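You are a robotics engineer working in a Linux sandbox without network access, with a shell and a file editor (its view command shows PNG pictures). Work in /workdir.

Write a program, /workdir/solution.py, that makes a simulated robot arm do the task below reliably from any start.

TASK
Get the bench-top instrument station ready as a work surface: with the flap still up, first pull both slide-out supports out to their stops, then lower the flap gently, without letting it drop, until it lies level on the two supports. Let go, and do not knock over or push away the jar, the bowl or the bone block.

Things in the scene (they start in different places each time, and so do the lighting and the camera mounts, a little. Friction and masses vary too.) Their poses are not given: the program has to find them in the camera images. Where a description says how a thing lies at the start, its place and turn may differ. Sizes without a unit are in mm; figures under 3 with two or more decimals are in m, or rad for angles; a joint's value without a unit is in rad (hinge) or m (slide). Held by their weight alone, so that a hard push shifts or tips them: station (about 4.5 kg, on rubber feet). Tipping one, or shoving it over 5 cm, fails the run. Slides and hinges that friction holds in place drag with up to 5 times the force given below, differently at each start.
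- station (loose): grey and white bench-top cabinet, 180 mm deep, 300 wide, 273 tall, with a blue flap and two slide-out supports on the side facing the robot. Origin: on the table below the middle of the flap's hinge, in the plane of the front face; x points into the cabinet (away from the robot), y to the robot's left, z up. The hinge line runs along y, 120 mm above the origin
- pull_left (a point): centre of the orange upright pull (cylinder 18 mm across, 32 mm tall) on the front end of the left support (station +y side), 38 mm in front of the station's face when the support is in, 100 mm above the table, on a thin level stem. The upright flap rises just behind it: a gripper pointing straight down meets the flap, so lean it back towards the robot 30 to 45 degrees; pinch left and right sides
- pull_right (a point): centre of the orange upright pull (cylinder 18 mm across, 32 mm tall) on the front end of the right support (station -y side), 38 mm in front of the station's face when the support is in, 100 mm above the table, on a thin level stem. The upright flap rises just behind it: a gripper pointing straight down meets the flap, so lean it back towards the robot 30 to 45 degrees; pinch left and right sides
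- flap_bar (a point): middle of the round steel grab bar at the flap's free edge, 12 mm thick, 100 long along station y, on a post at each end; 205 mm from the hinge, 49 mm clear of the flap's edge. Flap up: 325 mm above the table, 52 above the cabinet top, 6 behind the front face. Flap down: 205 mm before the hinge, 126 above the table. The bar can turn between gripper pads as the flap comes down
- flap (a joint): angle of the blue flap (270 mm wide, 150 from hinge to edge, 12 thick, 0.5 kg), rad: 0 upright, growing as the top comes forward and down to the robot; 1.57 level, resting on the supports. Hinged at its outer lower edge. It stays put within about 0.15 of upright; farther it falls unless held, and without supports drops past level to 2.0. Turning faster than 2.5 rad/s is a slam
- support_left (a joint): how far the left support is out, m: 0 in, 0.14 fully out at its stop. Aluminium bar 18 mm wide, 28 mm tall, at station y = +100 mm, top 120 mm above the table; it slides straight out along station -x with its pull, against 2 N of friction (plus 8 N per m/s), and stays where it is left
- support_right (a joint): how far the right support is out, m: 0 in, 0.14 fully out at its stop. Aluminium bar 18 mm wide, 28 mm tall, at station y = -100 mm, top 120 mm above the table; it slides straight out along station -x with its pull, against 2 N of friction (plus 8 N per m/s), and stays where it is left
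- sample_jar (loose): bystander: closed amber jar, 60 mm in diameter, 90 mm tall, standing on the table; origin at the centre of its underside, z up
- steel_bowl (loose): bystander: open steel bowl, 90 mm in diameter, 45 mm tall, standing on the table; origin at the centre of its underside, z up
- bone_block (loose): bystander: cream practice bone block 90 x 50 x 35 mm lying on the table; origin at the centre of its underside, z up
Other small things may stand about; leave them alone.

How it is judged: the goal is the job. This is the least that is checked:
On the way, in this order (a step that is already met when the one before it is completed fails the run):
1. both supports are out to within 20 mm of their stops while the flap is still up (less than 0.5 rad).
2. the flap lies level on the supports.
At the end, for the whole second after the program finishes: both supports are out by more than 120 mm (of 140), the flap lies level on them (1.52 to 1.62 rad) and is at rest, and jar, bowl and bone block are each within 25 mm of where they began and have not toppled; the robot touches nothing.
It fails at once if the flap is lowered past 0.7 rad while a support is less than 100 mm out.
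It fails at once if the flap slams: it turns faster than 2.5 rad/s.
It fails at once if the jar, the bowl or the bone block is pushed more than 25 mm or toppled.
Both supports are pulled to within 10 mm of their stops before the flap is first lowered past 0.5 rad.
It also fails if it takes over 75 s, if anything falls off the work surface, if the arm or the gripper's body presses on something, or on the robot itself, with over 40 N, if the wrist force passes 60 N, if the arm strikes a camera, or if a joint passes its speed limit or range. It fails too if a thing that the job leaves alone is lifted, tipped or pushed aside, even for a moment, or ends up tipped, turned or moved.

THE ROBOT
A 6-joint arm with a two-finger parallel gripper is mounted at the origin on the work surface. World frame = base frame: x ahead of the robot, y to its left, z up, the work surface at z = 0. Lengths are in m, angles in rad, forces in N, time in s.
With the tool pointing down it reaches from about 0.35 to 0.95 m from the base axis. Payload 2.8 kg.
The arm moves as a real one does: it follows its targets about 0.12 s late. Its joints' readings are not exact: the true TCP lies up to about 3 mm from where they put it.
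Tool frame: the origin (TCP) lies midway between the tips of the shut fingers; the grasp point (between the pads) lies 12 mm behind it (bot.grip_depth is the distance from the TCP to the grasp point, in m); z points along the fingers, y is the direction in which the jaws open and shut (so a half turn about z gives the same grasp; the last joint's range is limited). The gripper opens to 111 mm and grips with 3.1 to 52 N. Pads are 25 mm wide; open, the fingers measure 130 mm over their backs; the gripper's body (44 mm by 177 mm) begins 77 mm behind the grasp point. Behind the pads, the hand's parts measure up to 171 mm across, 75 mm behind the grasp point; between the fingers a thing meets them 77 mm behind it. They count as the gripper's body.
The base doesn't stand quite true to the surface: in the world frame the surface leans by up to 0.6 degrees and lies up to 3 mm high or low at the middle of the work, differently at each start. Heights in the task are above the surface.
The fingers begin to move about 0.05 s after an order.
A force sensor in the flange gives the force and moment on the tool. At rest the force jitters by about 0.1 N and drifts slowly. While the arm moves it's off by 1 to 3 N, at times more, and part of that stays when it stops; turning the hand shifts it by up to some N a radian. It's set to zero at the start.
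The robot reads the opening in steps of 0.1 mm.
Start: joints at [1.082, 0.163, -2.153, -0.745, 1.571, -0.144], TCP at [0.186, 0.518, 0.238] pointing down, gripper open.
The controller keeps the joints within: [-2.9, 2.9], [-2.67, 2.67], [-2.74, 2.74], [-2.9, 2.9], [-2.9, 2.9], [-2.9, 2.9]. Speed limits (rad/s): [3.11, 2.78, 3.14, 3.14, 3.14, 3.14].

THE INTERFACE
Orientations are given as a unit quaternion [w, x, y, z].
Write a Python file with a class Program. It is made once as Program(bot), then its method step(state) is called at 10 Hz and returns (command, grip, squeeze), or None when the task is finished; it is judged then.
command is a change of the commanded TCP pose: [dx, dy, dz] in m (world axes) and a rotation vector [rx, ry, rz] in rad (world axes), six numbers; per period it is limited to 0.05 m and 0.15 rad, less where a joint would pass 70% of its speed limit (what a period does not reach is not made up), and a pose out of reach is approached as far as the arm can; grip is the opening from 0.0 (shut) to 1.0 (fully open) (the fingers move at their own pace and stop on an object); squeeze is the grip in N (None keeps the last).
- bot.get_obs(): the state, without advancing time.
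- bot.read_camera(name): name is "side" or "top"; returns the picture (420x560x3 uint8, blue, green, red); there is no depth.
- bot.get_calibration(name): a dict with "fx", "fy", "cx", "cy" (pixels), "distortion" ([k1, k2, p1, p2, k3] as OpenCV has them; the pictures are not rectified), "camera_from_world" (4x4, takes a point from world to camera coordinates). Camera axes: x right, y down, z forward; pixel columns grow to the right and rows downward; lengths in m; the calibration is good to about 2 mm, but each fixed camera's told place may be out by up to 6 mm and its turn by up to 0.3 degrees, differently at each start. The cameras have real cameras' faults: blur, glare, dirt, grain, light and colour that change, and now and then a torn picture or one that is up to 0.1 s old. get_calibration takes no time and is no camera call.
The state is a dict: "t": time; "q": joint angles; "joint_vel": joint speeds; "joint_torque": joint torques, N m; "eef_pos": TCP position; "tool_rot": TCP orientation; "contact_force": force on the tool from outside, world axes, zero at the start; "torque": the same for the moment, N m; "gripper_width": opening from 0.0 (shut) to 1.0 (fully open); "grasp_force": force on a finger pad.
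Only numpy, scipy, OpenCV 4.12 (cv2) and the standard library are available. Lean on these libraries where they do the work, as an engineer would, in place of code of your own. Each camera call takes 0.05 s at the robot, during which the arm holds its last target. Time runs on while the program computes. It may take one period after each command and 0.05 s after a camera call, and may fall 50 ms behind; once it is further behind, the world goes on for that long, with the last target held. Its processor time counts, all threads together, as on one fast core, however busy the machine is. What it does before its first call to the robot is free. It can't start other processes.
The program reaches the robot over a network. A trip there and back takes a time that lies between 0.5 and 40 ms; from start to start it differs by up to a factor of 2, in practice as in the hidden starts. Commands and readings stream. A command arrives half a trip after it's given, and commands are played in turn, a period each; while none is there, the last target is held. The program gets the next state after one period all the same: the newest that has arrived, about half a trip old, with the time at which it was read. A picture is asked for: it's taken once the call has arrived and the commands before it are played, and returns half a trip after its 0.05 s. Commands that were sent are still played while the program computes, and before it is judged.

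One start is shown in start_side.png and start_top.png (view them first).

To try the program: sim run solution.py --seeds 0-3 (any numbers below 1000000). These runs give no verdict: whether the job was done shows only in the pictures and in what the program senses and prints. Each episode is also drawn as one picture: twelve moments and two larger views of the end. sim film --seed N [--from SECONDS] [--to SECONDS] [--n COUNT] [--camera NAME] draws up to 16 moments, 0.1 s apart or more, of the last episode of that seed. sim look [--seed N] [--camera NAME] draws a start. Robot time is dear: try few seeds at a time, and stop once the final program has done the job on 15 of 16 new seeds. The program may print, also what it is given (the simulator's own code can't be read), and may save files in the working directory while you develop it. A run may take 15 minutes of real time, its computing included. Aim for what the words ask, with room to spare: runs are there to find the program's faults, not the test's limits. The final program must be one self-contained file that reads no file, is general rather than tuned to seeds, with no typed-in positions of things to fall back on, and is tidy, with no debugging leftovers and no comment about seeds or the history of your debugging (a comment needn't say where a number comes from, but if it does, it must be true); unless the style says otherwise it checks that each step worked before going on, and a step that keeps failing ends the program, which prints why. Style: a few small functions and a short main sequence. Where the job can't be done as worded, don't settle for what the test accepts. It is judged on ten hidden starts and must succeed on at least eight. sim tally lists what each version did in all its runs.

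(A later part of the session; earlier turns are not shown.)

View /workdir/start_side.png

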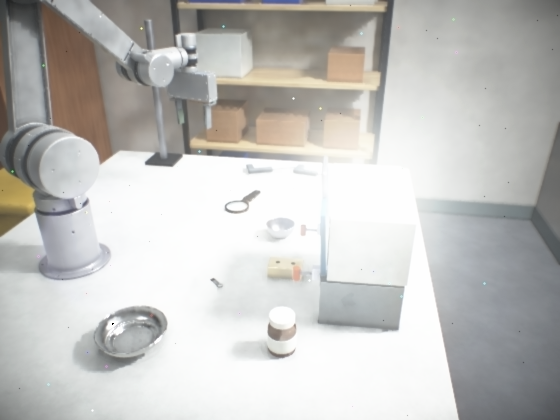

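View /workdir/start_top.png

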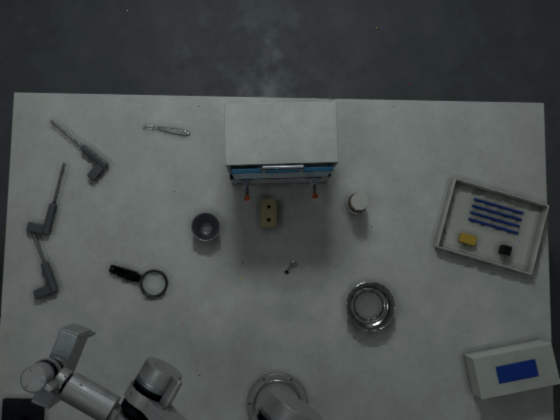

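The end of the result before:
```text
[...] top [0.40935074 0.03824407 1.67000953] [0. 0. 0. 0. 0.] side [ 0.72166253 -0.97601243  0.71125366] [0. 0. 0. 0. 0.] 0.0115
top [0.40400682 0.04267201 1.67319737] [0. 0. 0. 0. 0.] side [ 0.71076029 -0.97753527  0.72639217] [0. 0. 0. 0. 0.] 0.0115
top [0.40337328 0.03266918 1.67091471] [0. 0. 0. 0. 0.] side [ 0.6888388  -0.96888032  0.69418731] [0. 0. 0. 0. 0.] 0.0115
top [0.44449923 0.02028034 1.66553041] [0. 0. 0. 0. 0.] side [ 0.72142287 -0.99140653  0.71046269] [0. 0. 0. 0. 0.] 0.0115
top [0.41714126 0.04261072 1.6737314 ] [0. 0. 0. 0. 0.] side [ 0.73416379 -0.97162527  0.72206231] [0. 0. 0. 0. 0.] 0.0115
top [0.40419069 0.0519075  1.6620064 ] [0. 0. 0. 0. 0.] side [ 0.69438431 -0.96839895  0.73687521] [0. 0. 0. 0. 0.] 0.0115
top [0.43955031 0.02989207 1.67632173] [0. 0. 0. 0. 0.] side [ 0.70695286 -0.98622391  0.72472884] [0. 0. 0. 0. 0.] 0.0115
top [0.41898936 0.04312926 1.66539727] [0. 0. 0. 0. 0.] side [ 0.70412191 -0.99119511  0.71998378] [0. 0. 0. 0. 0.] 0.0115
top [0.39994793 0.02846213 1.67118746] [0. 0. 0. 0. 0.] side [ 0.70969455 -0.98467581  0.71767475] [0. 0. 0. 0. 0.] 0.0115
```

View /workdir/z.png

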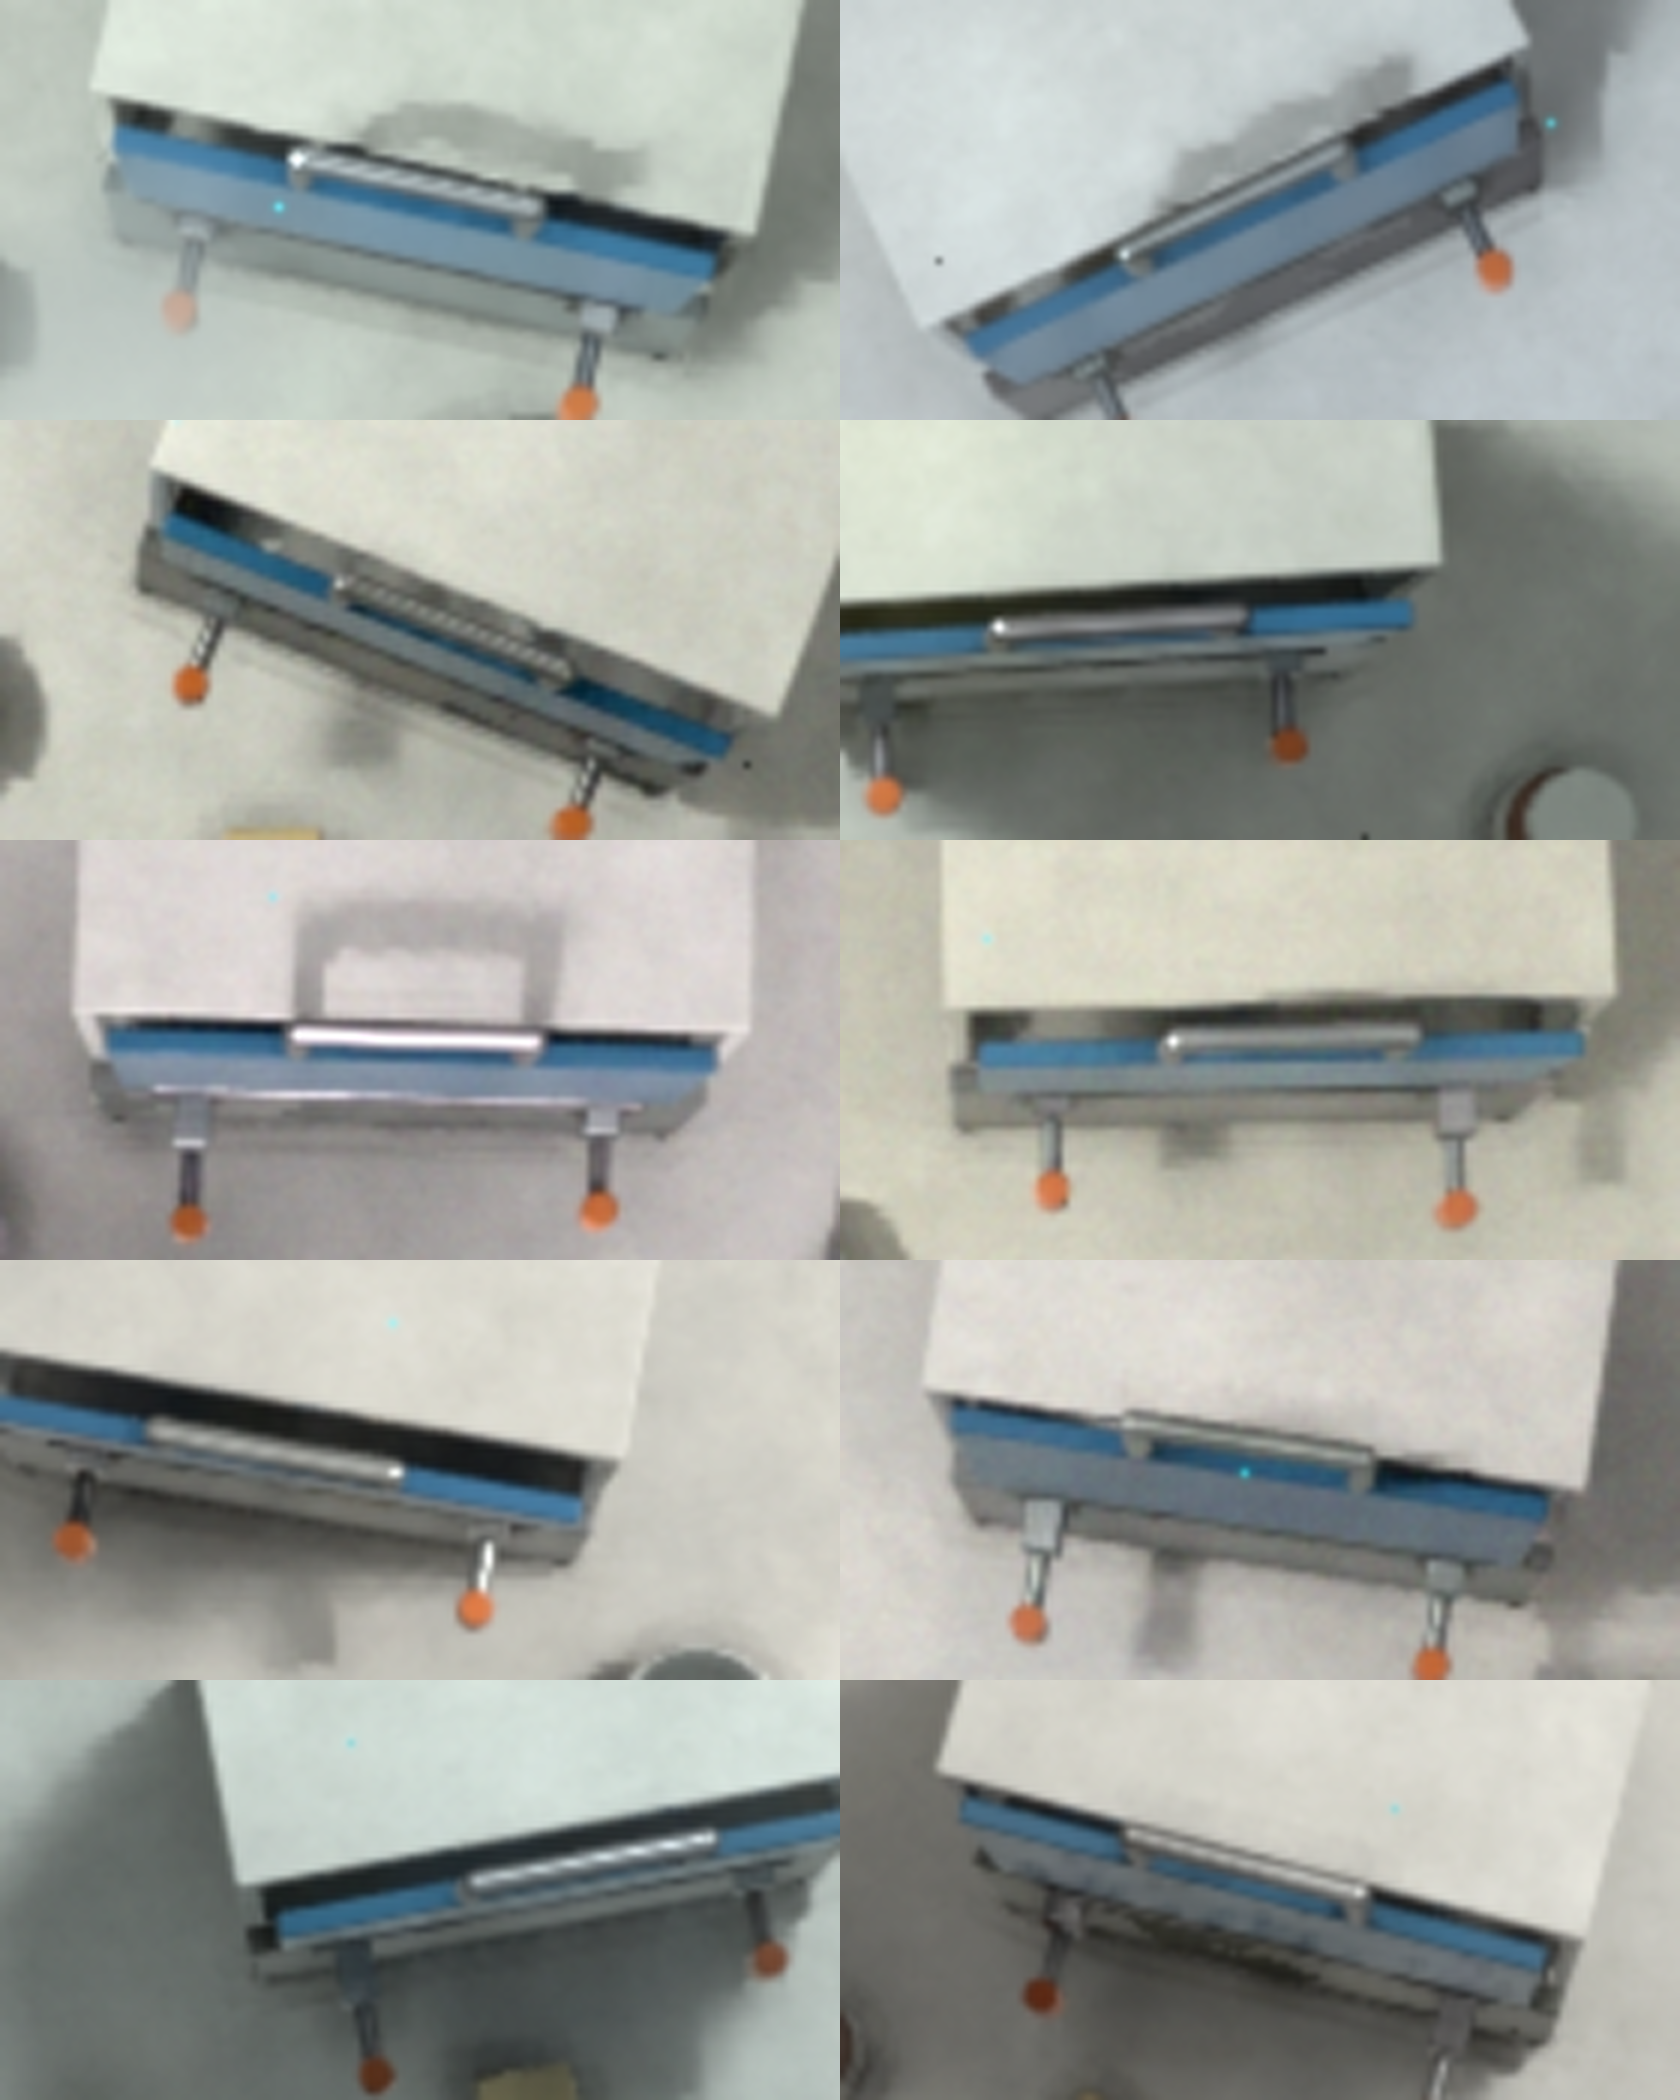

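```bash
cd /workdir; cat > vis.py <<'E'
import cv2
import numpy as np
from scipy import ndimage, optimize
from scipy.spatial.transform import Rotation

HINGE_Z = 0.120
FLAP_LENGTH, FLAP_HALF_WIDTH, FLAP_THICKNESS = 0.150, 0.135, 0.012
PULL_X, PULL_Y, PULL_Z = -0.038, 0.100, 0.100
STROKE = 0.140

class Failure(Exception):
    """A step did not work."""

class Frame:
    """An upright frame on the table."""

    def __init__(self, x, y, yaw):
        self.origin, self.yaw = np.array([x, y, 0.0]), yaw
        self.rot = Rotation.from_euler("z", yaw)

    def world(self, points):
        return np.asarray(points) @ self.rot.as_matrix().T + self.origin

    def local(self, points):
        return (np.asarray(points) - self.origin) @ self.rot.as_matrix()


def grid(xs, ys, zs):
    return np.stack(np.meshgrid(xs, ys, zs, indexing="ij"), -1).squeeze()


class View:
    """How blue and how orange a camera sees the scene, with the light's colour and level taken out."""

    def __init__(self, bot, name):
        self.cal = bot.get_calibration(name)
        picture = np.median([bot.read_camera(name) for _ in range(5)], axis=0).astype(np.uint8)
        light = cv2.medianBlur(picture, 91) + np.float32(4)
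        b, g, r = cv2.split((picture + np.float32(4)) / light)
        self.blue = b - r
        self.orange = (r - g - 0.5 * np.maximum(g - b, 0)) / cv2.GaussianBlur(r + 0.2, (0, 0), 2)

    def sample(self, channel, points):
        pose, cal = self.cal["camera_from_world"], self.cal
        x, y, z = np.moveaxis(points @ pose[:3, :3].T + pose[:3, 3], -1, 0)
        return ndimage.map_coordinates(channel, [cal["fy"] * y / z + cal["cy"], cal["fx"] * x / z + cal["cx"]], order=1)


def find_flap_edge(top):
    height, cell = HINGE_Z + FLAP_LENGTH, 0.004
    places = grid(np.arange(0.3, 1.1, cell), np.arange(-0.6, 0.6, cell), height)
    blue = np.clip(top.sample(top.blue, places), 0, 0.4)
    span = cell * np.arange(-42, 43)
    best_score, guess = 0.0, None
    for yaw in np.radians(np.arange(-51, 52, 3)):
        x, y, _ = np.moveaxis(Frame(0, 0, yaw).local(grid(span, span, 0)), -1, 0)
        halves = []
        for out in (y, -y):
            strip = (x > -FLAP_THICKNESS) & (x <= 0) & (out > 0.06) & (out < FLAP_HALF_WIDTH)
            rim = (abs(x) < FLAP_THICKNESS) & (out > 0.06) & (out < FLAP_HALF_WIDTH + 0.025) & ~strip
            halves.append(cv2.filter2D(blue, -1, strip / strip.sum() - rim / rim.sum()))
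        score = np.minimum(*halves)
        if score.max() > best_score:
            best_score, guess = score.max(), [*places[ndimage.maximum_position(score)][:2], yaw]
    if best_score < 0.05:
        raise Failure("the upright flap is not in view")
    along = np.linspace(0.065, 0.125, 30)
    probes = grid([-0.004, -0.002, 0.002, 0.004], np.r_[-along, along], height)
    def cost(p):
        return np.dot([-1, -1, 1, 1], top.sample(top.blue, Frame(p[0], guess[1], p[1]).world(probes)).mean(axis=1))
    start = np.array([guess[0], guess[2]])
    x, yaw = optimize.minimize(cost, start, method="Nelder-Mead", options={"initial_simplex": start + [[0, 0], [0.003, 0], [0, 0.02]]}).x
    print('score %.2f'%best_score,end=' ')
    return Frame(x, guess[1], yaw)


def find_orange(view, places):
    orange = ndimage.gaussian_filter(view.sample(view.orange, places), 3)
    peak = ndimage.maximum_position(orange)
    blobs, _ = ndimage.label(orange > 0.5 * orange[peak])
    blob = blobs == blobs[peak]
    print('[%.2f %d]'%(orange[peak],blob.sum()),end=' ')
    return np.average(places[blob], axis=0, weights=orange[blob])
E
cat > tv.py <<'E'
from vis import *
import pickle,time
np.set_printoptions(precision=1,suppress=True)
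class B:
    def __init__(s,d): s.d=d;s.i=0
    def read_camera(s,n): s.i+=1; return s.d[n][s.i%5]
    def get_calibration(s,n): return s.d[n+'_cal']
for i in range(16):
    b=B(pickle.load(open(f'data/s{i}.pkl','rb'))); t=time.process_time()
    top=View(b,'top'); side=View(b,'side'); print(i,end=' ')
    e=find_flap_edge(top)
    ps=[find_orange(top,e.world(grid(np.arange(-.21,-.015,.001),s*.1+np.arange(-.025,.025,.001),.1))) for s in(1,-1)]
    w=np.arange(-.04,.04,.001)
    q=find_orange(side,ps[1]+grid(w,0,w))
    print(e.origin[:2]*1e3,'%.1f'%np.degrees(e.yaw),*[e.local(p)[:2]*1e3 for p in ps],(q-ps[1])*1e3,'%.2f'%(time.process_time()-t))
E
python3 tv.py
```

```text
0 score 0.29 [0.11 228] [0.26 281] [0.19 523] [700.2 -44. ] -12.9 [-48.2 107.7] [-52.5 -93.6] [-6.4  0.   1.3] 0.23
1 score 0.29 [0.27 235] [0.28 251] [0.27 610] [656.3 180. ] 24.7 [-47.2  99.1] [ -49.8 -101.8] [ 5.5 -0.  -9. ] 0.23
2 score 0.28 [0.25 231] [0.25 274] [0.20 606] [606.7 -96. ] -21.3 [-47.4 102. ] [-40.7 -98.9] [-5.3 -0.   1.4] 0.25
3 score 0.30 [0.28 238] [0.31 234] [0.31 569] [618.7 -88. ] 4.9 [-56.5  96.9] [ -44.7 -104.1] [ 2.3 -0.  -1.9] 0.24
4 score 0.30 [0.30 259] [0.26 248] [0.32 671] [680.6   4. ] -8.5 [-37.9  97.5] [ -50.8 -103.4] [ 0.2 -0.   0.9] 0.24
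5 score 0.28 [0.28 222] [0.30 240] [0.23 403] [622.9  76. ] -7.0 [-59.8  98.3] [ -41.9 -102.6] [-3.  -0.  -0.8] 0.25
6 score 0.27 [0.26 247] [0.26 265] [0.21 603] [638.5 -40. ] -1.0 [-71.8  99.3] [ -59.5 -102.1] [3.2 0.  9. ] 0.25
7 score 0.27 [0.22 249] [0.25 209] [0.19 621] [671.2  88. ] -4.3 [-52.2 101.1] [-62.6 -99.7] [-6.7  0.   5.1] 0.24
8 score 0.26 [0.27 246] [0.26 212] [0.17 559] [646.7  88. ] 1.3 [-57.6 101.1] [-57.7 -99.9] [-2.1  0.  -4.1] 0.26
9 score 0.31 [0.26 237] [0.27 259] [0.16 551] [ 655.8 -104. ] -0.2 [-45.2 101.9] [-59.3 -98.9] [-11.5   0.   -1.2] 0.24
10 score 0.31 [0.28 255] [0.29 245] [0.28 586] [666.4 -12. ] -6.6 [-40.8  98.9] [ -63.9 -102. ] [-0.4 -0.  11. ] 0.23
11 score 0.25 [0.24 217] [0.24 222] [0.23 624] [643.6  -8. ] -16.9 [-63.4 106.2] [-55.3 -94.5] [6. 0. 2.] 0.22
12 score 0.28 [0.28 270] [0.27 222] [0.24 636] [637.9  84. ] -9.8 [-37.9  95.9] [ -36.2 -105.1] [-10.8   0.    1. ] 0.23
13 score 0.27 [0.25 216] [0.27 227] [0.21 503] [704.  28.] -9.6 [-71.5 105.6] [-61.5 -96.5] [-10.9  -0.    2.4] 0.25
14 score 0.24 [0.26 218] [0.22 228] [0.22 721] [623.1 -72. ] 11.9 [-66.4 102.4] [-45.7 -99.4] [-2.1  0.  -7.3] 0.23
15 score 0.28 [0.29 224] [0.30 219] [0.26 667] [649.8 108. ] -13.9 [-60.8 106.2] [-73.1 -94.6] [-0.6 -0.  -5.5] 0.23
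```

```bash
cd /workdir; cat > solution.py <<'E'
"""Pull out the station's two supports, then lower its flap onto them.

The cameras place the station to within a few millimetres and the force sensor does the rest.
Every motion is a generator that yields one command per control period.
"""
import cv2
import numpy as np
from scipy import ndimage, optimize
from scipy.spatial.transform import Rotation

PERIOD = 0.1
FULL_OPENING = 0.111

# The station, in its own frame.
HINGE = np.array([0.0, 0.0, 0.120])
FLAP_LENGTH, FLAP_HALF_WIDTH, FLAP_THICKNESS = 0.150, 0.135, 0.012
BAR_FROM_HINGE, BAR_DIAMETER = np.array([0.006, 0.0, 0.205]), 0.012
PULL_OUT_X, PULL_Y, PULL_Z, PULL_DIAMETER = -0.178, 0.100, 0.100, 0.018

# How the hand works: opening in m, grips in N, leans towards the robot in rad.
OPENING = 0.056
LIGHT_GRIP, PULL_GRIP, BAR_GRIP = 4.0, 35.0, 10.0
PULL_LEAN, FLAP_DOWN_LEAN = np.radians(40), np.radians(30)


class Failure(Exception):
    """A step did not work."""


class Frame:
    """An upright frame on the table."""

    def __init__(self, x, y, yaw):
        self.origin, self.yaw = np.array([x, y, 0.0]), yaw
        self.axes = Rotation.from_euler("z", yaw).as_matrix().T

    def world(self, points):
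        return points @ self.axes + self.origin

    def local(self, points):
        return (points - self.origin) @ self.axes.T

    def shifted(self, offset):
        return Frame(*(self.origin + offset)[:2], self.yaw)

    def hand(self, lean, spin=0.0):
        """The tool pointing down, leaning back by lean; without spin its jaws shut along y."""
        return Rotation.from_euler("ZYZX", [0, 0, 0, 0]) if False else (
            Rotation.from_euler("ZY", [self.yaw, -lean]) * Rotation.from_euler("ZX", [spin, np.pi]))


# ---------------------------------------------------------------- seeing

def grid(xs, ys, zs):
    return np.stack(np.meshgrid(xs, ys, zs, indexing="ij"), -1).squeeze()


class View:
    """How blue and how orange a camera sees the scene, with the light's colour and level taken out."""

    def __init__(self, bot, name):
        self.cal = bot.get_calibration(name)
        picture = np.median([bot.read_camera(name) for _ in range(5)], axis=0).astype(np.uint8)
        light = cv2.medianBlur(picture, 151)
        b, g, r = cv2.split((picture + np.float32(4)) / (light + np.float32(4)))
        self.blue = b - r
        self.orange = (r - g - 0.5 * np.maximum(g - b, 0)) / cv2.GaussianBlur(r + 0.2, (0, 0), 2)

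    def sample(self, channel, points):
        """The channel's values where the world points appear."""
        cal, pose = self.cal, self.cal["camera_from_world"]
        matrix = np.array([[cal["fx"], 0, cal["cx"]], [0, cal["fy"], cal["cy"]], [0, 0, 1]])
        pixels, _ = cv2.projectPoints(points.reshape(-1, 3), cv2.Rodrigues(pose[:3, :3])[0], pose[:3, 3],
                                      matrix, cal["distortion"])
        return ndimage.map_coordinates(channel, pixels[:, 0, ::-1].T, order=1).reshape(points.shape[:-1])


def search_flap_edge(top):
    """Rough x, y and yaw of the upright flap's top: a blue strip on either side of the bar."""
    cell = 0.004
    places = grid(np.arange(0.3, 1.1, cell), np.arange(-0.6, 0.6, cell), HINGE[2] + FLAP_LENGTH)
    blue = np.clip(top.sample(top.blue, places), 0, 0.4)
    span = cell * np.arange(-42, 43)
    matches = []
    for yaw in np.radians(np.arange(-51, 52, 3)):
        x, y, _ = np.moveaxis(Frame(0, 0, yaw).local(grid(span, span, 0)), -1, 0)
        halves = []
        for out in (y, -y):
            strip = (x > -FLAP_THICKNESS) & (x <= 0) & (out > 0.06) & (out < FLAP_HALF_WIDTH)
            rim = (abs(x) < FLAP_THICKNESS) & (out > 0.06) & (out < FLAP_HALF_WIDTH + 0.025) & ~strip
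            halves.append(cv2.filter2D(blue, -1, strip / strip.sum() - rim / rim.sum()))
        score = np.minimum(*halves)
        matches.append((score.max(), *places[ndimage.maximum_position(score)][:2], yaw))
    score, x, y, yaw = max(matches)
    if score < 0.05:
        raise Failure("the upright flap is not in view")
    return x, y, yaw


def find_flap_edge(top):
    """A frame with the station's axes, below the rear edge of the upright flap's top."""
    x, y, yaw = search_flap_edge(top)
    along = np.linspace(0.065, 0.125, 30)
    probes = grid([-0.004, -0.002, 0.002, 0.004], np.r_[-along, along], HINGE[2] + FLAP_LENGTH)

    def blue_step(p):
        return top.sample(top.blue, Frame(p[0], y, p[1]).world(probes)).mean(axis=1) @ [-1, -1, 1, 1]

    simplex = [[x, yaw], [x + 0.003, yaw], [x, yaw + 0.02]]
    x, yaw = optimize.minimize(blue_step, [x, yaw], method="Nelder-Mead", options={"initial_simplex": simplex}).x
    return Frame(x, y, yaw)


def find_orange(view, places):
    """The middle of the most orange blob on a millimetre grid, or None if it is unlike a pull."""
    orange = ndimage.gaussian_filter(view.sample(view.orange, places), 3)
    peak = ndimage.maximum_position(orange)
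    blobs, _ = ndimage.label(orange > 0.5 * orange[peak])
    blob = blobs == blobs[peak]
    if orange[peak] < 0.04 or not 100 < blob.sum() < 900:
        return None
    return np.average(places[blob], axis=0, weights=orange[blob])


def survey(bot):
    """The flap's edge frame and the left and right pulls, where the top camera has them."""
    top = View(bot, "top")
    edge = find_flap_edge(top)
    along, across = np.arange(-0.21, -0.015, 0.001), np.arange(-0.025, 0.025, 0.001)
    pulls = [find_orange(top, edge.world(grid(along, y + across, PULL_Z))) for y in (PULL_Y, -PULL_Y)]
    if any(pull is None for pull in pulls):
        raise Failure("a pull is not in view")
    left, right = edge.local(np.array(pulls))[:, 1]
    if abs(left - right - 2 * PULL_Y) > 0.008:
        raise Failure("the orange spots are not spaced like the pulls")
    return edge.shifted(edge.axes[1] * (left + right) / 2), np.array(pulls)


def side_correction(bot, pull):
    """The shift that takes a top-camera position halfway to where the side camera has it, along x."""
    span = np.arange(-0.04, 0.04, 0.001)
    seen = find_orange(View(bot, "side"), pull + grid(span, 0, span))
    if seen is None or np.linalg.norm(seen - pull) > 0.025:
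        return np.zeros(3)
    return (seen - pull) * [0.5, 0, 0]


def locate_open_station(edge, pulls):
    """The station's frame and its flap's angle, given a survey that must show both supports out."""
    reach = edge.local(pulls)[:, 0]
    hinge_x = reach.mean() - PULL_OUT_X
    angle = (hinge_x + FLAP_THICKNESS) / FLAP_LENGTH
    if np.ptp(reach) > 0.006 or not -0.05 < angle < 0.2:
        raise Failure(f"the pulls are not both out: {np.round(-1000 * reach)} mm before the flap")
    return edge.shifted(edge.axes[0] * hinge_x), angle


# ---------------------------------------------------------------- moving

class Arm:
    """Commands the pose of the grasp point and keeps the newest state."""

    def __init__(self, bot):
        self.depth = np.array([0, 0, bot.grip_depth])
        self.state = bot.get_obs()
        self.pos, self.rot = self.measured()
        self.opening, self.squeeze = OPENING, PULL_GRIP
        self.zero = np.zeros(3)

    def measured(self):
        rot = Rotation.from_quat(np.roll(self.state["tool_rot"], -1))
        return self.state["eef_pos"] - rot.apply(self.depth), rot

    def width(self):
        return self.state["gripper_width"] * FULL_OPENING

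    def force(self):
        return self.state["contact_force"] - self.zero

    def tare(self):
        self.zero = np.array(self.state["contact_force"])

    def give(self, axis):
        """One period's step of yielding to the force along an axis, ignoring the sensor's error."""
        force = self.force() @ axis
        return axis * np.clip(1e-4 * (force - np.clip(force, -2, 2)), -0.0015, 0.0015)

    def command(self, pos, rot):
        shift = pos + rot.apply(self.depth) - self.pos - self.rot.apply(self.depth)
        turn = (rot * self.rot.inv()).as_rotvec()
        self.pos, self.rot = pos, rot
        return np.r_[shift, turn], self.opening / FULL_OPENING, self.squeeze

    def nudge(self, shift):
        return self.command(self.pos + shift, self.rot)

    def wait(self, seconds):
        for _ in range(round(seconds / PERIOD)):
            yield self.nudge(0)

    def glide(self, pos, rot, speed, force_limit=20.0):
        """Send a straight, smooth path; speed is its mean."""
        start, start_rot = self.pos, self.rot
        turn = (rot * start_rot.inv()).as_rotvec()
        for share in ease(max(np.linalg.norm(pos - start) / speed, np.linalg.norm(turn) / 0.7, 0.3)):
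            yield self.command(start + share * (pos - start), Rotation.from_rotvec(share * turn) * start_rot)
            if np.linalg.norm(self.force()) > force_limit:
                yield self.command(*self.measured())
                raise Failure("the hand met something on its way")

    def travel(self, pos, rot):
        """Move through free space, make sure of arriving, and zero the force there."""
        for _ in range(3):
            yield from self.glide(pos, rot, 0.18)
            yield from self.wait(0.5)
            at, at_rot = self.measured()
            if np.linalg.norm(at - pos) < 0.002 and (at_rot * rot.inv()).magnitude() < 0.02:
                return self.tare()
            self.pos, self.rot = at, at_rot
        raise Failure(f"the arm cannot reach {np.round(pos, 3)}")

    def jaws(self, opening, squeeze):
        """Work the gripper and wait until the fingers stand still."""
        self.opening, self.squeeze = opening, squeeze
        yield from self.wait(0.3)
        for _ in range(30):
            before = self.width()
            yield self.nudge(0)
            if abs(self.width() - before) < 0.0002:
                return


def ease(seconds):
    """Shares from 0 to 1, one per period, that start and end gently."""
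    share = np.linspace(0, 1, int(np.ceil(seconds / PERIOD)) + 1)[1:]
    return share * share * (3 - 2 * share)


def grasp(arm, point, rot, diameter, squeeze):
    """Come in along the fingers, centre the jaws on the thing with a light pinch, then grip it."""
    yield from arm.travel(point - rot.apply([0, 0, 0.06]), rot)
    yield from arm.glide(point, rot, 0.06, force_limit=8.0)
    yield from arm.wait(0.4)
    arm.tare()
    across = rot.apply([0, 1, 0])
    for _ in range(4):
        yield from arm.jaws(0.0, LIGHT_GRIP)
        off_centre = (arm.width() - diameter) / 2
        if off_centre < 0.0006:
            break
        yield from arm.glide(arm.pos + across * off_centre * np.sign(arm.force() @ across), rot, 0.02)
    if abs(arm.width() - diameter) > 0.003:
        raise Failure(f"the jaws hold {1000 * arm.width():.0f} mm instead of {1000 * diameter:.0f} mm")
    yield from arm.jaws(0.0, squeeze)


def let_go(arm):
    yield from arm.jaws(OPENING, arm.squeeze)
    yield from arm.glide(arm.pos - arm.rot.apply([0, 0, 0.07]), arm.rot, 0.1)


def draw_support(arm, edge, pull):
    """Draw one support out: briskly at first, then creeping until its stop is felt."""
    inward, left, up = edge.axes
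    yield from grasp(arm, pull, edge.hand(PULL_LEAN), PULL_DIAMETER, PULL_GRIP)
    start = arm.pos
    longest = edge.local(pull)[0] + FLAP_THICKNESS - PULL_OUT_X  # shorter when the flap leans forward
    speed, drags = 0.0, []
    while (to_go := longest - (start - arm.pos) @ inward) > -0.012:
        speed = min(speed + 0.015, np.clip(3 * (to_go - 0.028), 0.012, 0.06))
        yield arm.nudge(-inward * speed * PERIOD + arm.give(left) + arm.give(up))
        drag = arm.force() @ inward
        if arm.width() < PULL_DIAMETER - 0.004:
            raise Failure("the pull slipped from the jaws")
        if len(drags) >= 3 and drag > np.median(drags) + 5:
            yield arm.nudge(inward * 0.002)
            yield from let_go(arm)
            return start - pull
        if drag > 22:
            raise Failure("the support is stuck")
        if to_go < 0.032:
            drags.append(drag)
    raise Failure("the support's stop was not felt")


def bar_at(station, angle):
    return station.world(HINGE + Rotation.from_euler("y", -angle).apply(BAR_FROM_HINGE))


def lower_flap(arm, station, angle):
    """Carry the held bar round the hinge, yielding along the flap, until the supports are felt."""
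    def swing_to(new):
        along_flap = Rotation.from_euler("y", -new).apply([0, 0, 1]) @ station.axes
        step = bar_at(station, new) - bar_at(station, angle) + arm.give(along_flap) + arm.give(station.axes[1])
        return arm.command(arm.pos + step, station.hand(FLAP_DOWN_LEAN * new / (np.pi / 2), np.pi / 2))

    loads = []
    for new in np.r_[angle + (1.46 - angle) * ease(5.5), np.arange(1.464, 1.68, 0.004)]:
        yield swing_to(new)
        angle = new
        if arm.width() < BAR_DIAMETER - 0.004:
            raise Failure("the bar slipped from the jaws")
        if np.linalg.norm(arm.force()) > 25:
            raise Failure("the flap is stuck")
        if len(loads) >= 3 and arm.force()[2] > np.median(loads) + 3:
            return
        if angle > 1.45:
            loads.append(arm.force()[2])
    raise Failure("the flap was not felt to land on the supports")


def job(bot, arm):
    edge, pulls = survey(bot)
    offset = side_correction(bot, pulls[1])
    for pull in pulls:
        offset = offset + (yield from draw_support(arm, edge.shifted(offset), pull + offset))
        yield from arm.glide(arm.pos + [0, 0, 0.02], arm.rot, 0.1)
    yield from arm.travel(edge.world([-0.1, 0, 0.40]), edge.hand(0, np.pi / 2))
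    station, angle = locate_open_station(*survey(bot))
    station = station.shifted(offset)
    yield from grasp(arm, bar_at(station, angle) - [0, 0, 0.003], station.hand(FLAP_DOWN_LEAN * angle / (np.pi / 2), np.pi / 2), BAR_DIAMETER, BAR_GRIP)
    yield from lower_flap(arm, station, angle)
    yield from let_go(arm)
    yield from arm.travel(edge.world([-0.3, 0, 0.30]), arm.rot)
    View(bot, "top"), View(bot, "side")


class Program:
    def __init__(self, bot):
        self.arm = Arm(bot)
        self.job = job(bot, self.arm)

    def step(self, state):
        self.arm.state = state
        try:
            return next(self.job, None)
        except Failure as failure:
            print(f"Stopped: {failure}.")
            return None
E
cat > dbg_tail.py <<'E'

import pickle as _pk, time as _tm
np.set_printoptions(precision=1,suppress=True)
_P=Program; _L={'rows':[],'ims':[]}
class _Bot:
    def __init__(s,b): s.b=b
    def __getattr__(s,n): return getattr(s.b,n)
    def read_camera(s,n):
        im=s.b.read_camera(n); _L['ims'].append((n,im)); _L[n+'_cal']=s.b.get_calibration(n); return im
_sv=survey
def survey(bot):
    e,p=_sv(bot); print('survey',e.origin[:2]*1e3,'%.2f'%np.degrees(e.yaw),(e.local(p)[:,:2]*1e3).ravel()); return e,p
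class Program(_P):
    def __init__(s,bot): super().__init__(_Bot(bot))
    def step(s,st):
        r=super().step(st); a=s.arm
        g=s.job;names=[]
        while g is not None and hasattr(g,'gi_code'): names.append(g.gi_code.co_name); g=g.gi_yieldfrom
        _L['rows'].append(dict(st=st,pos=a.pos,meas=a.measured()[0],f=a.force(),w=a.width(),ph='/'.join(names[1:])))
        if r is None:
            fn='logs/%d.pkl'%_tm.time_ns(); _pk.dump(_L,open(fn,'wb')); print(fn)
        return r
E
cat > go.sh <<'E'
mkdir -p logs; cat solution.py dbg_tail.py $2 > dbg.py
sim run dbg.py --seeds $1 | awk '/^seed/{s=$2; sub(":","",s)} /logs\//{system("mv " $1 " logs/s" s ".pkl"); next} {print}'
E
cat > show.py <<'E'
import pickle,sys,numpy as np
np.set_printoptions(precision=1,suppress=True,floatmode='fixed')
L=pickle.load(open(f'logs/s{sys.argv[1]}.pkl','rb'))
a,b=float(sys.argv[2]),float(sys.argv[3]);k=int(sys.argv[4]) if len(sys.argv)>4 else 1
for r in L['rows'][::k]:
    if a<=r['st']['t']<=b: print('%.1f'%r['st']['t'],r['ph'][-16:],r['meas']*1e3,(r['pos']-r['meas'])*1e3,'F',r['f'],'w %.1f g %.1f'%(r['w']*1e3,r['st']['grasp_force']))
E
bash go.sh 9; python3 show.py 9 3 15
```

```text
seed 9: ran (14.96 s, 0.26 s of it while the program computed)
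  peaks (forces smoothed over 0.04 s; joint_speed as a share of its limit): {'wrist_N': 19.65, 'joint_speed': 0.39}
  printed:
    survey [ 655.9 -102.6] -0.29 [ -45.5  100.5  -59.4 -100.5]
    Stopped: the support's stop was not felt.
seed 9 drawn, picture: /workdir/pics/film_17_9.png
1 run
3.0 asp/travel/glide [380.4 255.7 203.7] [ 34.1 -50.2 -16.4] F [-2.3 -1.9  0.3] w 56.0 g 0.0
3.1 asp/travel/glide [395.8 234.6 199.1] [ 33.8 -49.5 -15.9] F [-1.9 -1.9 -0.2] w 56.0 g 0.0
3.2 asp/travel/glide [411.0 213.6 194.4] [ 33.3 -48.6 -15.2] F [-1.2 -1.4  0.4] w 56.0 g 0.0
3.3 asp/travel/glide [424.3 192.3 188.9] [ 34.3 -46.8 -13.7] F [-0.9 -2.5  1.3] w 56.0 g 0.0
3.4 asp/travel/glide [437.0 171.7 183.7] [ 35.4 -45.0 -12.1] F [-3.1 -2.6 -1.3] w 56.0 g 0.0
3.5 asp/travel/glide [451.5 152.0 179.7] [ 34.2 -43.4 -11.8] F [-3.2 -2.5  0.2] w 56.0 g 0.0
3.6 asp/travel/glide [465.5 133.0 176.0] [ 32.7 -41.5 -11.4] F [-2.7 -2.2  0.1] w 56.0 g 0.0
3.7 asp/travel/glide [479.0 114.7 172.5] [ 31.0 -39.2 -11.1] F [-3.1 -3.9 -1.3] w 56.0 g 0.0
3.8 asp/travel/glide [491.9  97.3 169.2] [ 29.1 -36.7 -10.8] F [-3.0 -3.0  0.0] w 56.0 g 0.0
3.9 asp/travel/glide [504.0  80.9 166.1] [ 26.9 -33.9 -10.4] F [-3.0 -1.7 -0.2] w 56.0 g 0.0
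4.0 asp/travel/glide [515.3  65.6 163.2] [ 24.6 -30.7 -10.0] F [-3.7 -1.7  0.1] w 56.0 g 0.0
4.1 asp/travel/glide [525.8  51.6 160.5] [ 21.8 -27.4  -9.4] F [-3.2 -2.8 -0.5] w 56.0 g 0.0
4.2 asp/travel/glide [536.0  39.1 157.3] [ 18.2 -23.8  -8.0] F [-2.9 -2.6 -0.2] w 56.0 g 0.0
4.3 asp/travel/glide [544.6  28.0 153.7] [ 14.9 -19.9  -5.9] F [-4.1 -2.1 -0.5] w 56.0 g 0.0
4.4 asp/travel/glide [551.8  18.5 151.0] [ 11.6 -15.7  -4.2] F [-3.9 -2.2 -1.2] w 56.0 g 0.0
4.5 asp/travel/glide [557.7  10.7 149.4] [  8.2 -11.3  -3.2] F [-3.6 -2.6 -0.1] w 56.0 g 0.0
4.6 asp/travel/glide [562.2   4.8 148.5] [ 4.5 -6.5 -2.6] F [-3.7 -2.8 -0.6] w 56.0 g 0.0
4.7 rasp/travel/wait [565.1   0.9 148.0] [ 1.5 -2.6 -2.0] F [-3.5 -3.4 -0.7] w 56.0 g 0.0
4.8 rasp/travel/wait [566.5  -0.9 147.7] [ 0.1 -0.7 -1.7] F [-3.8 -2.0 -0.7] w 56.0 g 0.0
4.9 rasp/travel/wait [566.9  -1.2 147.7] [-0.2 -0.4 -1.8] F [-3.9 -1.9 -0.2] w 56.0 g 0.0
5.0 rasp/travel/wait [566.9  -1.2 147.8] [-0.3 -0.4 -1.8] F [-4.0 -2.1 -0.1] w 56.0 g 0.0
5.1 rasp/travel/wait [566.9  -1.2 147.8] [-0.3 -0.4 -1.8] F [-4.1 -1.8 -0.2] w 56.0 g 0.0
5.2 port/grasp/glide [567.0  -1.2 147.8] [ 0.6 -0.4 -2.9] F [0.0 0.0 0.0] w 56.0 g 0.0
5.3 port/grasp/glide [567.0  -1.2 147.1] [ 3.1 -0.5 -5.2] F [-0.3 -0.6 -0.1] w 56.0 g 0.0
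5.4 port/grasp/glide [567.7  -1.4 146.6] [ 6.0 -0.3 -9.0] F [ 0.1 -0.7 -0.3] w 56.0 g 0.0
5.5 port/grasp/glide [569.7  -1.8 144.2] [  8.5   0.0 -12.1] F [-0.5 -1.2  0.1] w 56.0 g 0.0
5.6 port/grasp/glide [573.0  -2.4 140.0] [ 10.4   0.6 -13.9] F [-0.3 -0.7  0.5] w 56.0 g 0.0
5.7 port/grasp/glide [577.1  -3.2 134.6] [ 11.4   1.4 -14.7] F [ 0.7 -1.8 -0.3] w 56.0 g 0.0
5.8 port/grasp/glide [581.9  -4.3 128.4] [ 11.7   2.5 -14.6] F [-0.7 -1.0 -0.7] w 56.0 g 0.0
5.9 port/grasp/glide [587.1  -3.8 122.1] [ 11.1   2.0 -13.8] F [-0.4 -0.6 -0.0] w 56.0 g 0.0
6.0 port/grasp/glide [592.1  -2.8 116.0] [  9.7   0.9 -12.0] F [ 0.5 -0.1  0.1] w 56.0 g 0.0
6.1 port/grasp/glide [596.8  -2.0 110.4] [ 7.5  0.2 -9.3] F [ 0.1 -0.7 -0.3] w 56.0 g 0.0
6.2 port/grasp/glide [600.7  -1.7 105.7] [ 4.5 -0.2 -5.7] F [ 0.9 -1.4 -0.6] w 56.0 g 0.0
6.3 pport/grasp/wait [603.5  -1.5 102.3] [ 1.7 -0.4 -2.3] F [-0.4 -1.4 -0.9] w 56.0 g 0.0
6.4 pport/grasp/wait [604.9  -1.4 100.6] [ 0.3 -0.4 -0.6] F [ 0.3 -0.9 -0.7] w 56.0 g 0.0
6.5 pport/grasp/wait [605.3  -1.4 100.4] [-0.1 -0.4 -0.4] F [ 0.6 -0.6 -0.5] w 56.0 g 0.0
6.6 pport/grasp/wait [605.3  -1.4 100.4] [-0.1 -0.4 -0.4] F [ 0.4 -0.5 -0.2] w 56.0 g 0.0
6.7 /grasp/jaws/wait [605.3  -1.4 100.4] [-0.1 -0.4 -0.4] F [0.0 0.0 0.0] w 56.0 g 0.0
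6.8 /grasp/jaws/wait [605.3  -1.5 100.4] [-0.1 -0.4 -0.4] F [0.0 0.1 0.0] w 55.2 g 0.0
6.9 /grasp/jaws/wait [605.3  -1.4 100.4] [-0.1 -0.4 -0.4] F [0.1 0.1 0.0] w 45.5 g 0.0
7.0 pport/grasp/jaws [605.3  -1.5 100.4] [-0.1 -0.4 -0.4] F [ 0.0  0.1 -0.2] w 33.6 g 0.0
7.1 pport/grasp/jaws [605.3  -1.5 100.4] [-0.1 -0.4 -0.4] F [ 0.0  0.3 -0.2] w 21.3 g 0.0
7.2 pport/grasp/jaws [605.3  -2.3 100.4] [-0.0  0.5 -0.4] F [ 3.2 -3.9  0.0] w 17.9 g 4.0
7.3 /grasp/jaws/wait [605.3  -2.4 100.4] [-0.0  0.5 -0.4] F [ 3.2 -3.8 -0.2] w 17.9 g 4.0
7.4 /grasp/jaws/wait [605.3  -2.4 100.4] [-0.0  0.5 -0.4] F [ 3.6 -4.5 -0.0] w 17.4 g 35.0
7.5 /grasp/jaws/wait [605.3  -2.4 100.4] [-0.0  0.5 -0.4] F [ 3.6 -4.4 -0.2] w 17.4 g 35.0
7.6 pport/grasp/jaws [605.3  -2.4 100.4] [-0.0  0.5 -0.4] F [ 3.6 -4.4 -0.3] w 17.4 g 35.0
7.7 draw_support [605.3  -2.4 100.4] [-1.5  0.3 -0.4] F [ 4.0 -4.6  0.0] w 17.4 g 35.0
7.8 draw_support [605.3  -2.4 100.4] [-4.5  0.0 -0.4] F [ 3.7 -4.3 -0.3] w 17.4 g 35.0
7.9 draw_support [605.3  -2.4 100.4] [-9.0 -0.2 -0.4] F [ 3.7 -4.6 -0.1] w 17.4 g 35.0
8.0 draw_support [605.0  -2.4 100.4] [-14.8  -0.6  -0.6] F [ 4.2 -6.0 -3.4] w 17.4 g 35.0
8.1 draw_support [601.4  -2.2 100.4] [-17.2  -2.1  -0.7] F [  3.4 -15.4  -3.0] w 17.4 g 35.0
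8.2 draw_support [596.0  -1.5 100.4] [-17.7  -3.7  -0.6] F [  4.0 -12.3  -1.5] w 17.4 g 35.0
8.3 draw_support [590.0  -1.6 100.4] [-17.8  -4.2  -0.6] F [ 3.3 -7.4  1.1] w 17.4 g 35.0
8.4 draw_support [584.1  -1.6 100.4] [-17.9  -4.2  -0.6] F [ 3.5 -2.6  0.9] w 17.4 g 35.0
8.5 draw_support [577.7  -1.6 100.5] [-17.5  -4.1  -0.7] F [ 3.4  0.1 -0.3] w 17.4 g 35.0
8.6 draw_support [570.4  -1.7 100.5] [-16.2  -3.4  -0.7] F [3.3 7.7 1.0] w 17.4 g 35.0
8.7 draw_support [564.0  -1.8 100.4] [-15.8  -2.6  -0.5] F [3.8 9.4 3.3] w 17.4 g 35.1
8.8 draw_support [558.1  -1.7 100.4] [-15.8  -2.2  -0.5] F [3.9 6.8 2.7] w 17.4 g 35.0
8.9 draw_support [552.1  -1.6 100.5] [-15.8  -2.2  -0.5] F [3.8 2.3 1.5] w 17.4 g 35.0
9.0 draw_support [545.8  -1.6 100.5] [-15.6  -2.0  -0.5] F [3.2 3.9 0.0] w 17.4 g 35.0
9.1 draw_support [539.4  -1.6 100.5] [-15.2  -1.7  -0.5] F [3.2 4.1 2.3] w 17.4 g 35.0
9.2 draw_support [533.4  -1.6 100.5] [-15.2  -1.5  -0.5] F [4.4 4.2 2.6] w 17.4 g 35.0
9.3 draw_support [527.4  -1.5 100.5] [-15.2  -1.2  -0.5] F [3.3 4.6 1.7] w 17.4 g 35.0
9.4 draw_support [521.4  -1.5 100.6] [-15.1  -1.2  -0.5] F [3.6 2.6 1.3] w 17.4 g 35.0
9.5 draw_support [515.1  -1.5 100.5] [-14.1  -1.1  -0.3] F [3.6 3.0 3.7] w 17.4 g 35.0
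9.6 draw_support [510.6  -1.5 100.5] [-13.3  -0.7   0.1] F [3.1 5.1 5.3] w 17.4 g 35.0
9.7 draw_support [508.1  -1.5 100.2] [-13.4  -0.5   1.9] F [ 3.1  4.4 16.9] w 17.4 g 35.0
9.8 draw_support [506.3  -1.4  99.7] [-13.4  -0.5   3.9] F [ 3.1  1.9 19.1] w 17.4 g 35.1
9.9 draw_support [504.9  -1.4 100.4] [-13.2  -0.6   3.3] F [3.5 0.1 3.4] w 17.4 g 35.1
10.0 draw_support [503.4  -1.4 101.4] [-13.0  -0.5   0.9] F [  3.3  -0.6 -15.4] w 17.4 g 35.0
10.1 draw_support [503.1  -1.5 103.2] [-13.8  -0.4  -2.1] F [  3.0   1.4 -14.1] w 17.4 g 35.0
10.2 draw_support [503.5  -1.6 104.6] [-15.5  -0.2  -4.6] F [ -0.3   3.7 -13.2] w 17.4 g 35.0
10.3 draw_support [503.6  -1.6 104.7] [-16.7   0.0  -5.9] F [ -0.6   3.9 -13.6] w 17.4 g 35.0
10.4 draw_support [503.6  -1.6 104.7] [-17.9   0.2  -7.0] F [ -0.6   3.8 -13.6] w 17.4 g 35.0
10.5 draw_support [503.6  -1.6 104.7] [-19.1   0.4  -8.2] F [ -0.8   3.8 -13.4] w 17.4 g 35.0
10.6 draw_support [503.6  -1.6 104.7] [-20.3   0.6  -9.3] F [ -0.7   4.0 -13.5] w 17.4 g 35.0
10.7 draw_support [503.6  -1.6 104.7] [-21.5   0.9 -10.4] F [ -0.4   5.0 -12.7] w 17.4 g 35.0
10.8 draw_support [503.5  -1.7 103.7] [-22.6   1.4 -10.4] F [ -3.3   5.8 -11.7] w 17.4 g 35.0
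10.9 draw_support [503.3  -1.7 102.5] [-23.6   1.8 -10.1] F [ -3.6   5.8 -11.9] w 17.4 g 35.0
11.0 draw_support [503.2  -1.7 101.9] [-24.7   2.3 -10.4] F [ -3.2   6.3 -11.3] w 17.4 g 35.0
11.1 draw_support [503.1  -1.9 101.3] [-25.8   2.8 -10.8] F [ -4.1   5.9 -11.4] w 17.4 g 35.0
11.2 draw_support [503.1  -1.8 100.8] [-27.0   3.3 -10.3] F [-3.7  7.1 -2.0] w 17.4 g 35.0
11.3 draw_support [503.2  -1.8 100.6] [-28.3   3.8  -9.9] F [-3.5  7.6  4.0] w 17.4 g 35.0
11.4 draw_support [503.2  -1.8 100.6] [-29.5   4.4  -9.7] F [-3.5  7.6  4.0] w 17.4 g 35.0
11.5 draw_support [503.2  -1.9 100.6] [-30.7   5.1  -9.5] F [-3.1  8.8  4.3] w 17.4 g 35.0
11.6 draw_support [503.2  -1.8 100.6] [-31.9   5.6  -9.2] F [-0.5  6.7  4.1] w 17.4 g 35.0
11.7 draw_support [503.1  -1.8 100.5] [-33.0   5.7  -8.9] F [2.9 3.5 4.5] w 17.4 g 35.0
11.8 draw_support [503.0  -1.7 100.5] [-34.1   5.6  -8.4] F [ 2.8 -0.1  6.5] w 17.4 g 35.0
11.9 draw_support [502.9  -1.6 100.4] [-35.1   5.3  -7.7] F [ 2.8 -3.7  8.4] w 17.4 g 35.0
12.0 draw_support [502.1  -1.6 100.2] [-35.6   5.0  -6.5] F [ 2.9 -5.1 12.3] w 17.4 g 35.0
12.1 draw_support [501.4  -1.6 100.6] [-36.1   4.7  -6.9] F [ 2.8 -5.0  0.2] w 17.4 g 35.0
12.2 draw_support [500.5  -1.6 101.1] [-36.4   4.3  -8.4] F [  3.5  -6.4 -12.0] w 17.4 g 35.0
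12.3 draw_support [499.8  -1.4 101.3] [-36.9   3.8  -9.7] F [  3.8  -4.9 -13.0] w 17.4 g 35.0
12.4 draw_support [499.7  -1.4 101.3] [-38.0   3.5 -10.8] F [  3.3  -5.3 -13.0] w 17.4 g 35.0
12.5 draw_support [499.7  -1.4 101.3] [-39.2   3.1 -11.9] F [  3.2  -5.7 -13.0] w 17.4 g 35.0
12.6 draw_support [499.7  -1.4 101.3] [-40.4   2.7 -13.0] F [  3.3  -5.8 -13.1] w 17.4 g 35.0
12.7 draw_support [499.7  -1.4 101.3] [-41.6   2.4 -14.1] F [  3.3  -6.0 -12.9] w 17.4 g 35.0
12.8 draw_support [499.7  -1.4 101.3] [-42.8   1.9 -15.2] F [  2.8  -6.1 -13.0] w 17.4 g 35.0
12.9 draw_support [499.7  -1.4 101.3] [-44.0   1.6 -16.2] F [  3.1  -5.5 -12.4] w 17.4 g 35.0
13.0 draw_support [499.5  -1.5 100.8] [-45.0   1.5 -15.7] F [ 1.8 -4.8 -1.0] w 17.4 g 35.0
13.1 draw_support [499.4  -1.5 100.1] [-46.1   1.3 -13.5] F [-0.2 -3.7 17.8] w 17.4 g 35.0
13.2 draw_support [499.4  -1.6 100.0] [-47.3   1.3 -12.0] F [-3.1 -1.7 18.6] w 17.4 g 35.0
13.3 draw_support [499.2  -1.6 100.0] [-48.3   1.4 -10.4] F [ 3.2 -1.2 17.8] w 17.4 g 35.0
13.4 draw_support [498.0  -1.6  99.7] [-48.3   1.4  -8.6] F [ 2.7 -1.3 18.8] w 17.4 g 35.0
13.5 draw_support [496.8  -1.6 100.3] [-48.3   1.4  -9.1] F [ 3.2 -1.5  3.8] w 17.4 g 35.0
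13.6  [495.5  -1.6 101.1] [-47.0   1.4  -9.9] F [  3.0  -1.6 -13.6] w 17.4 g 35.0
```

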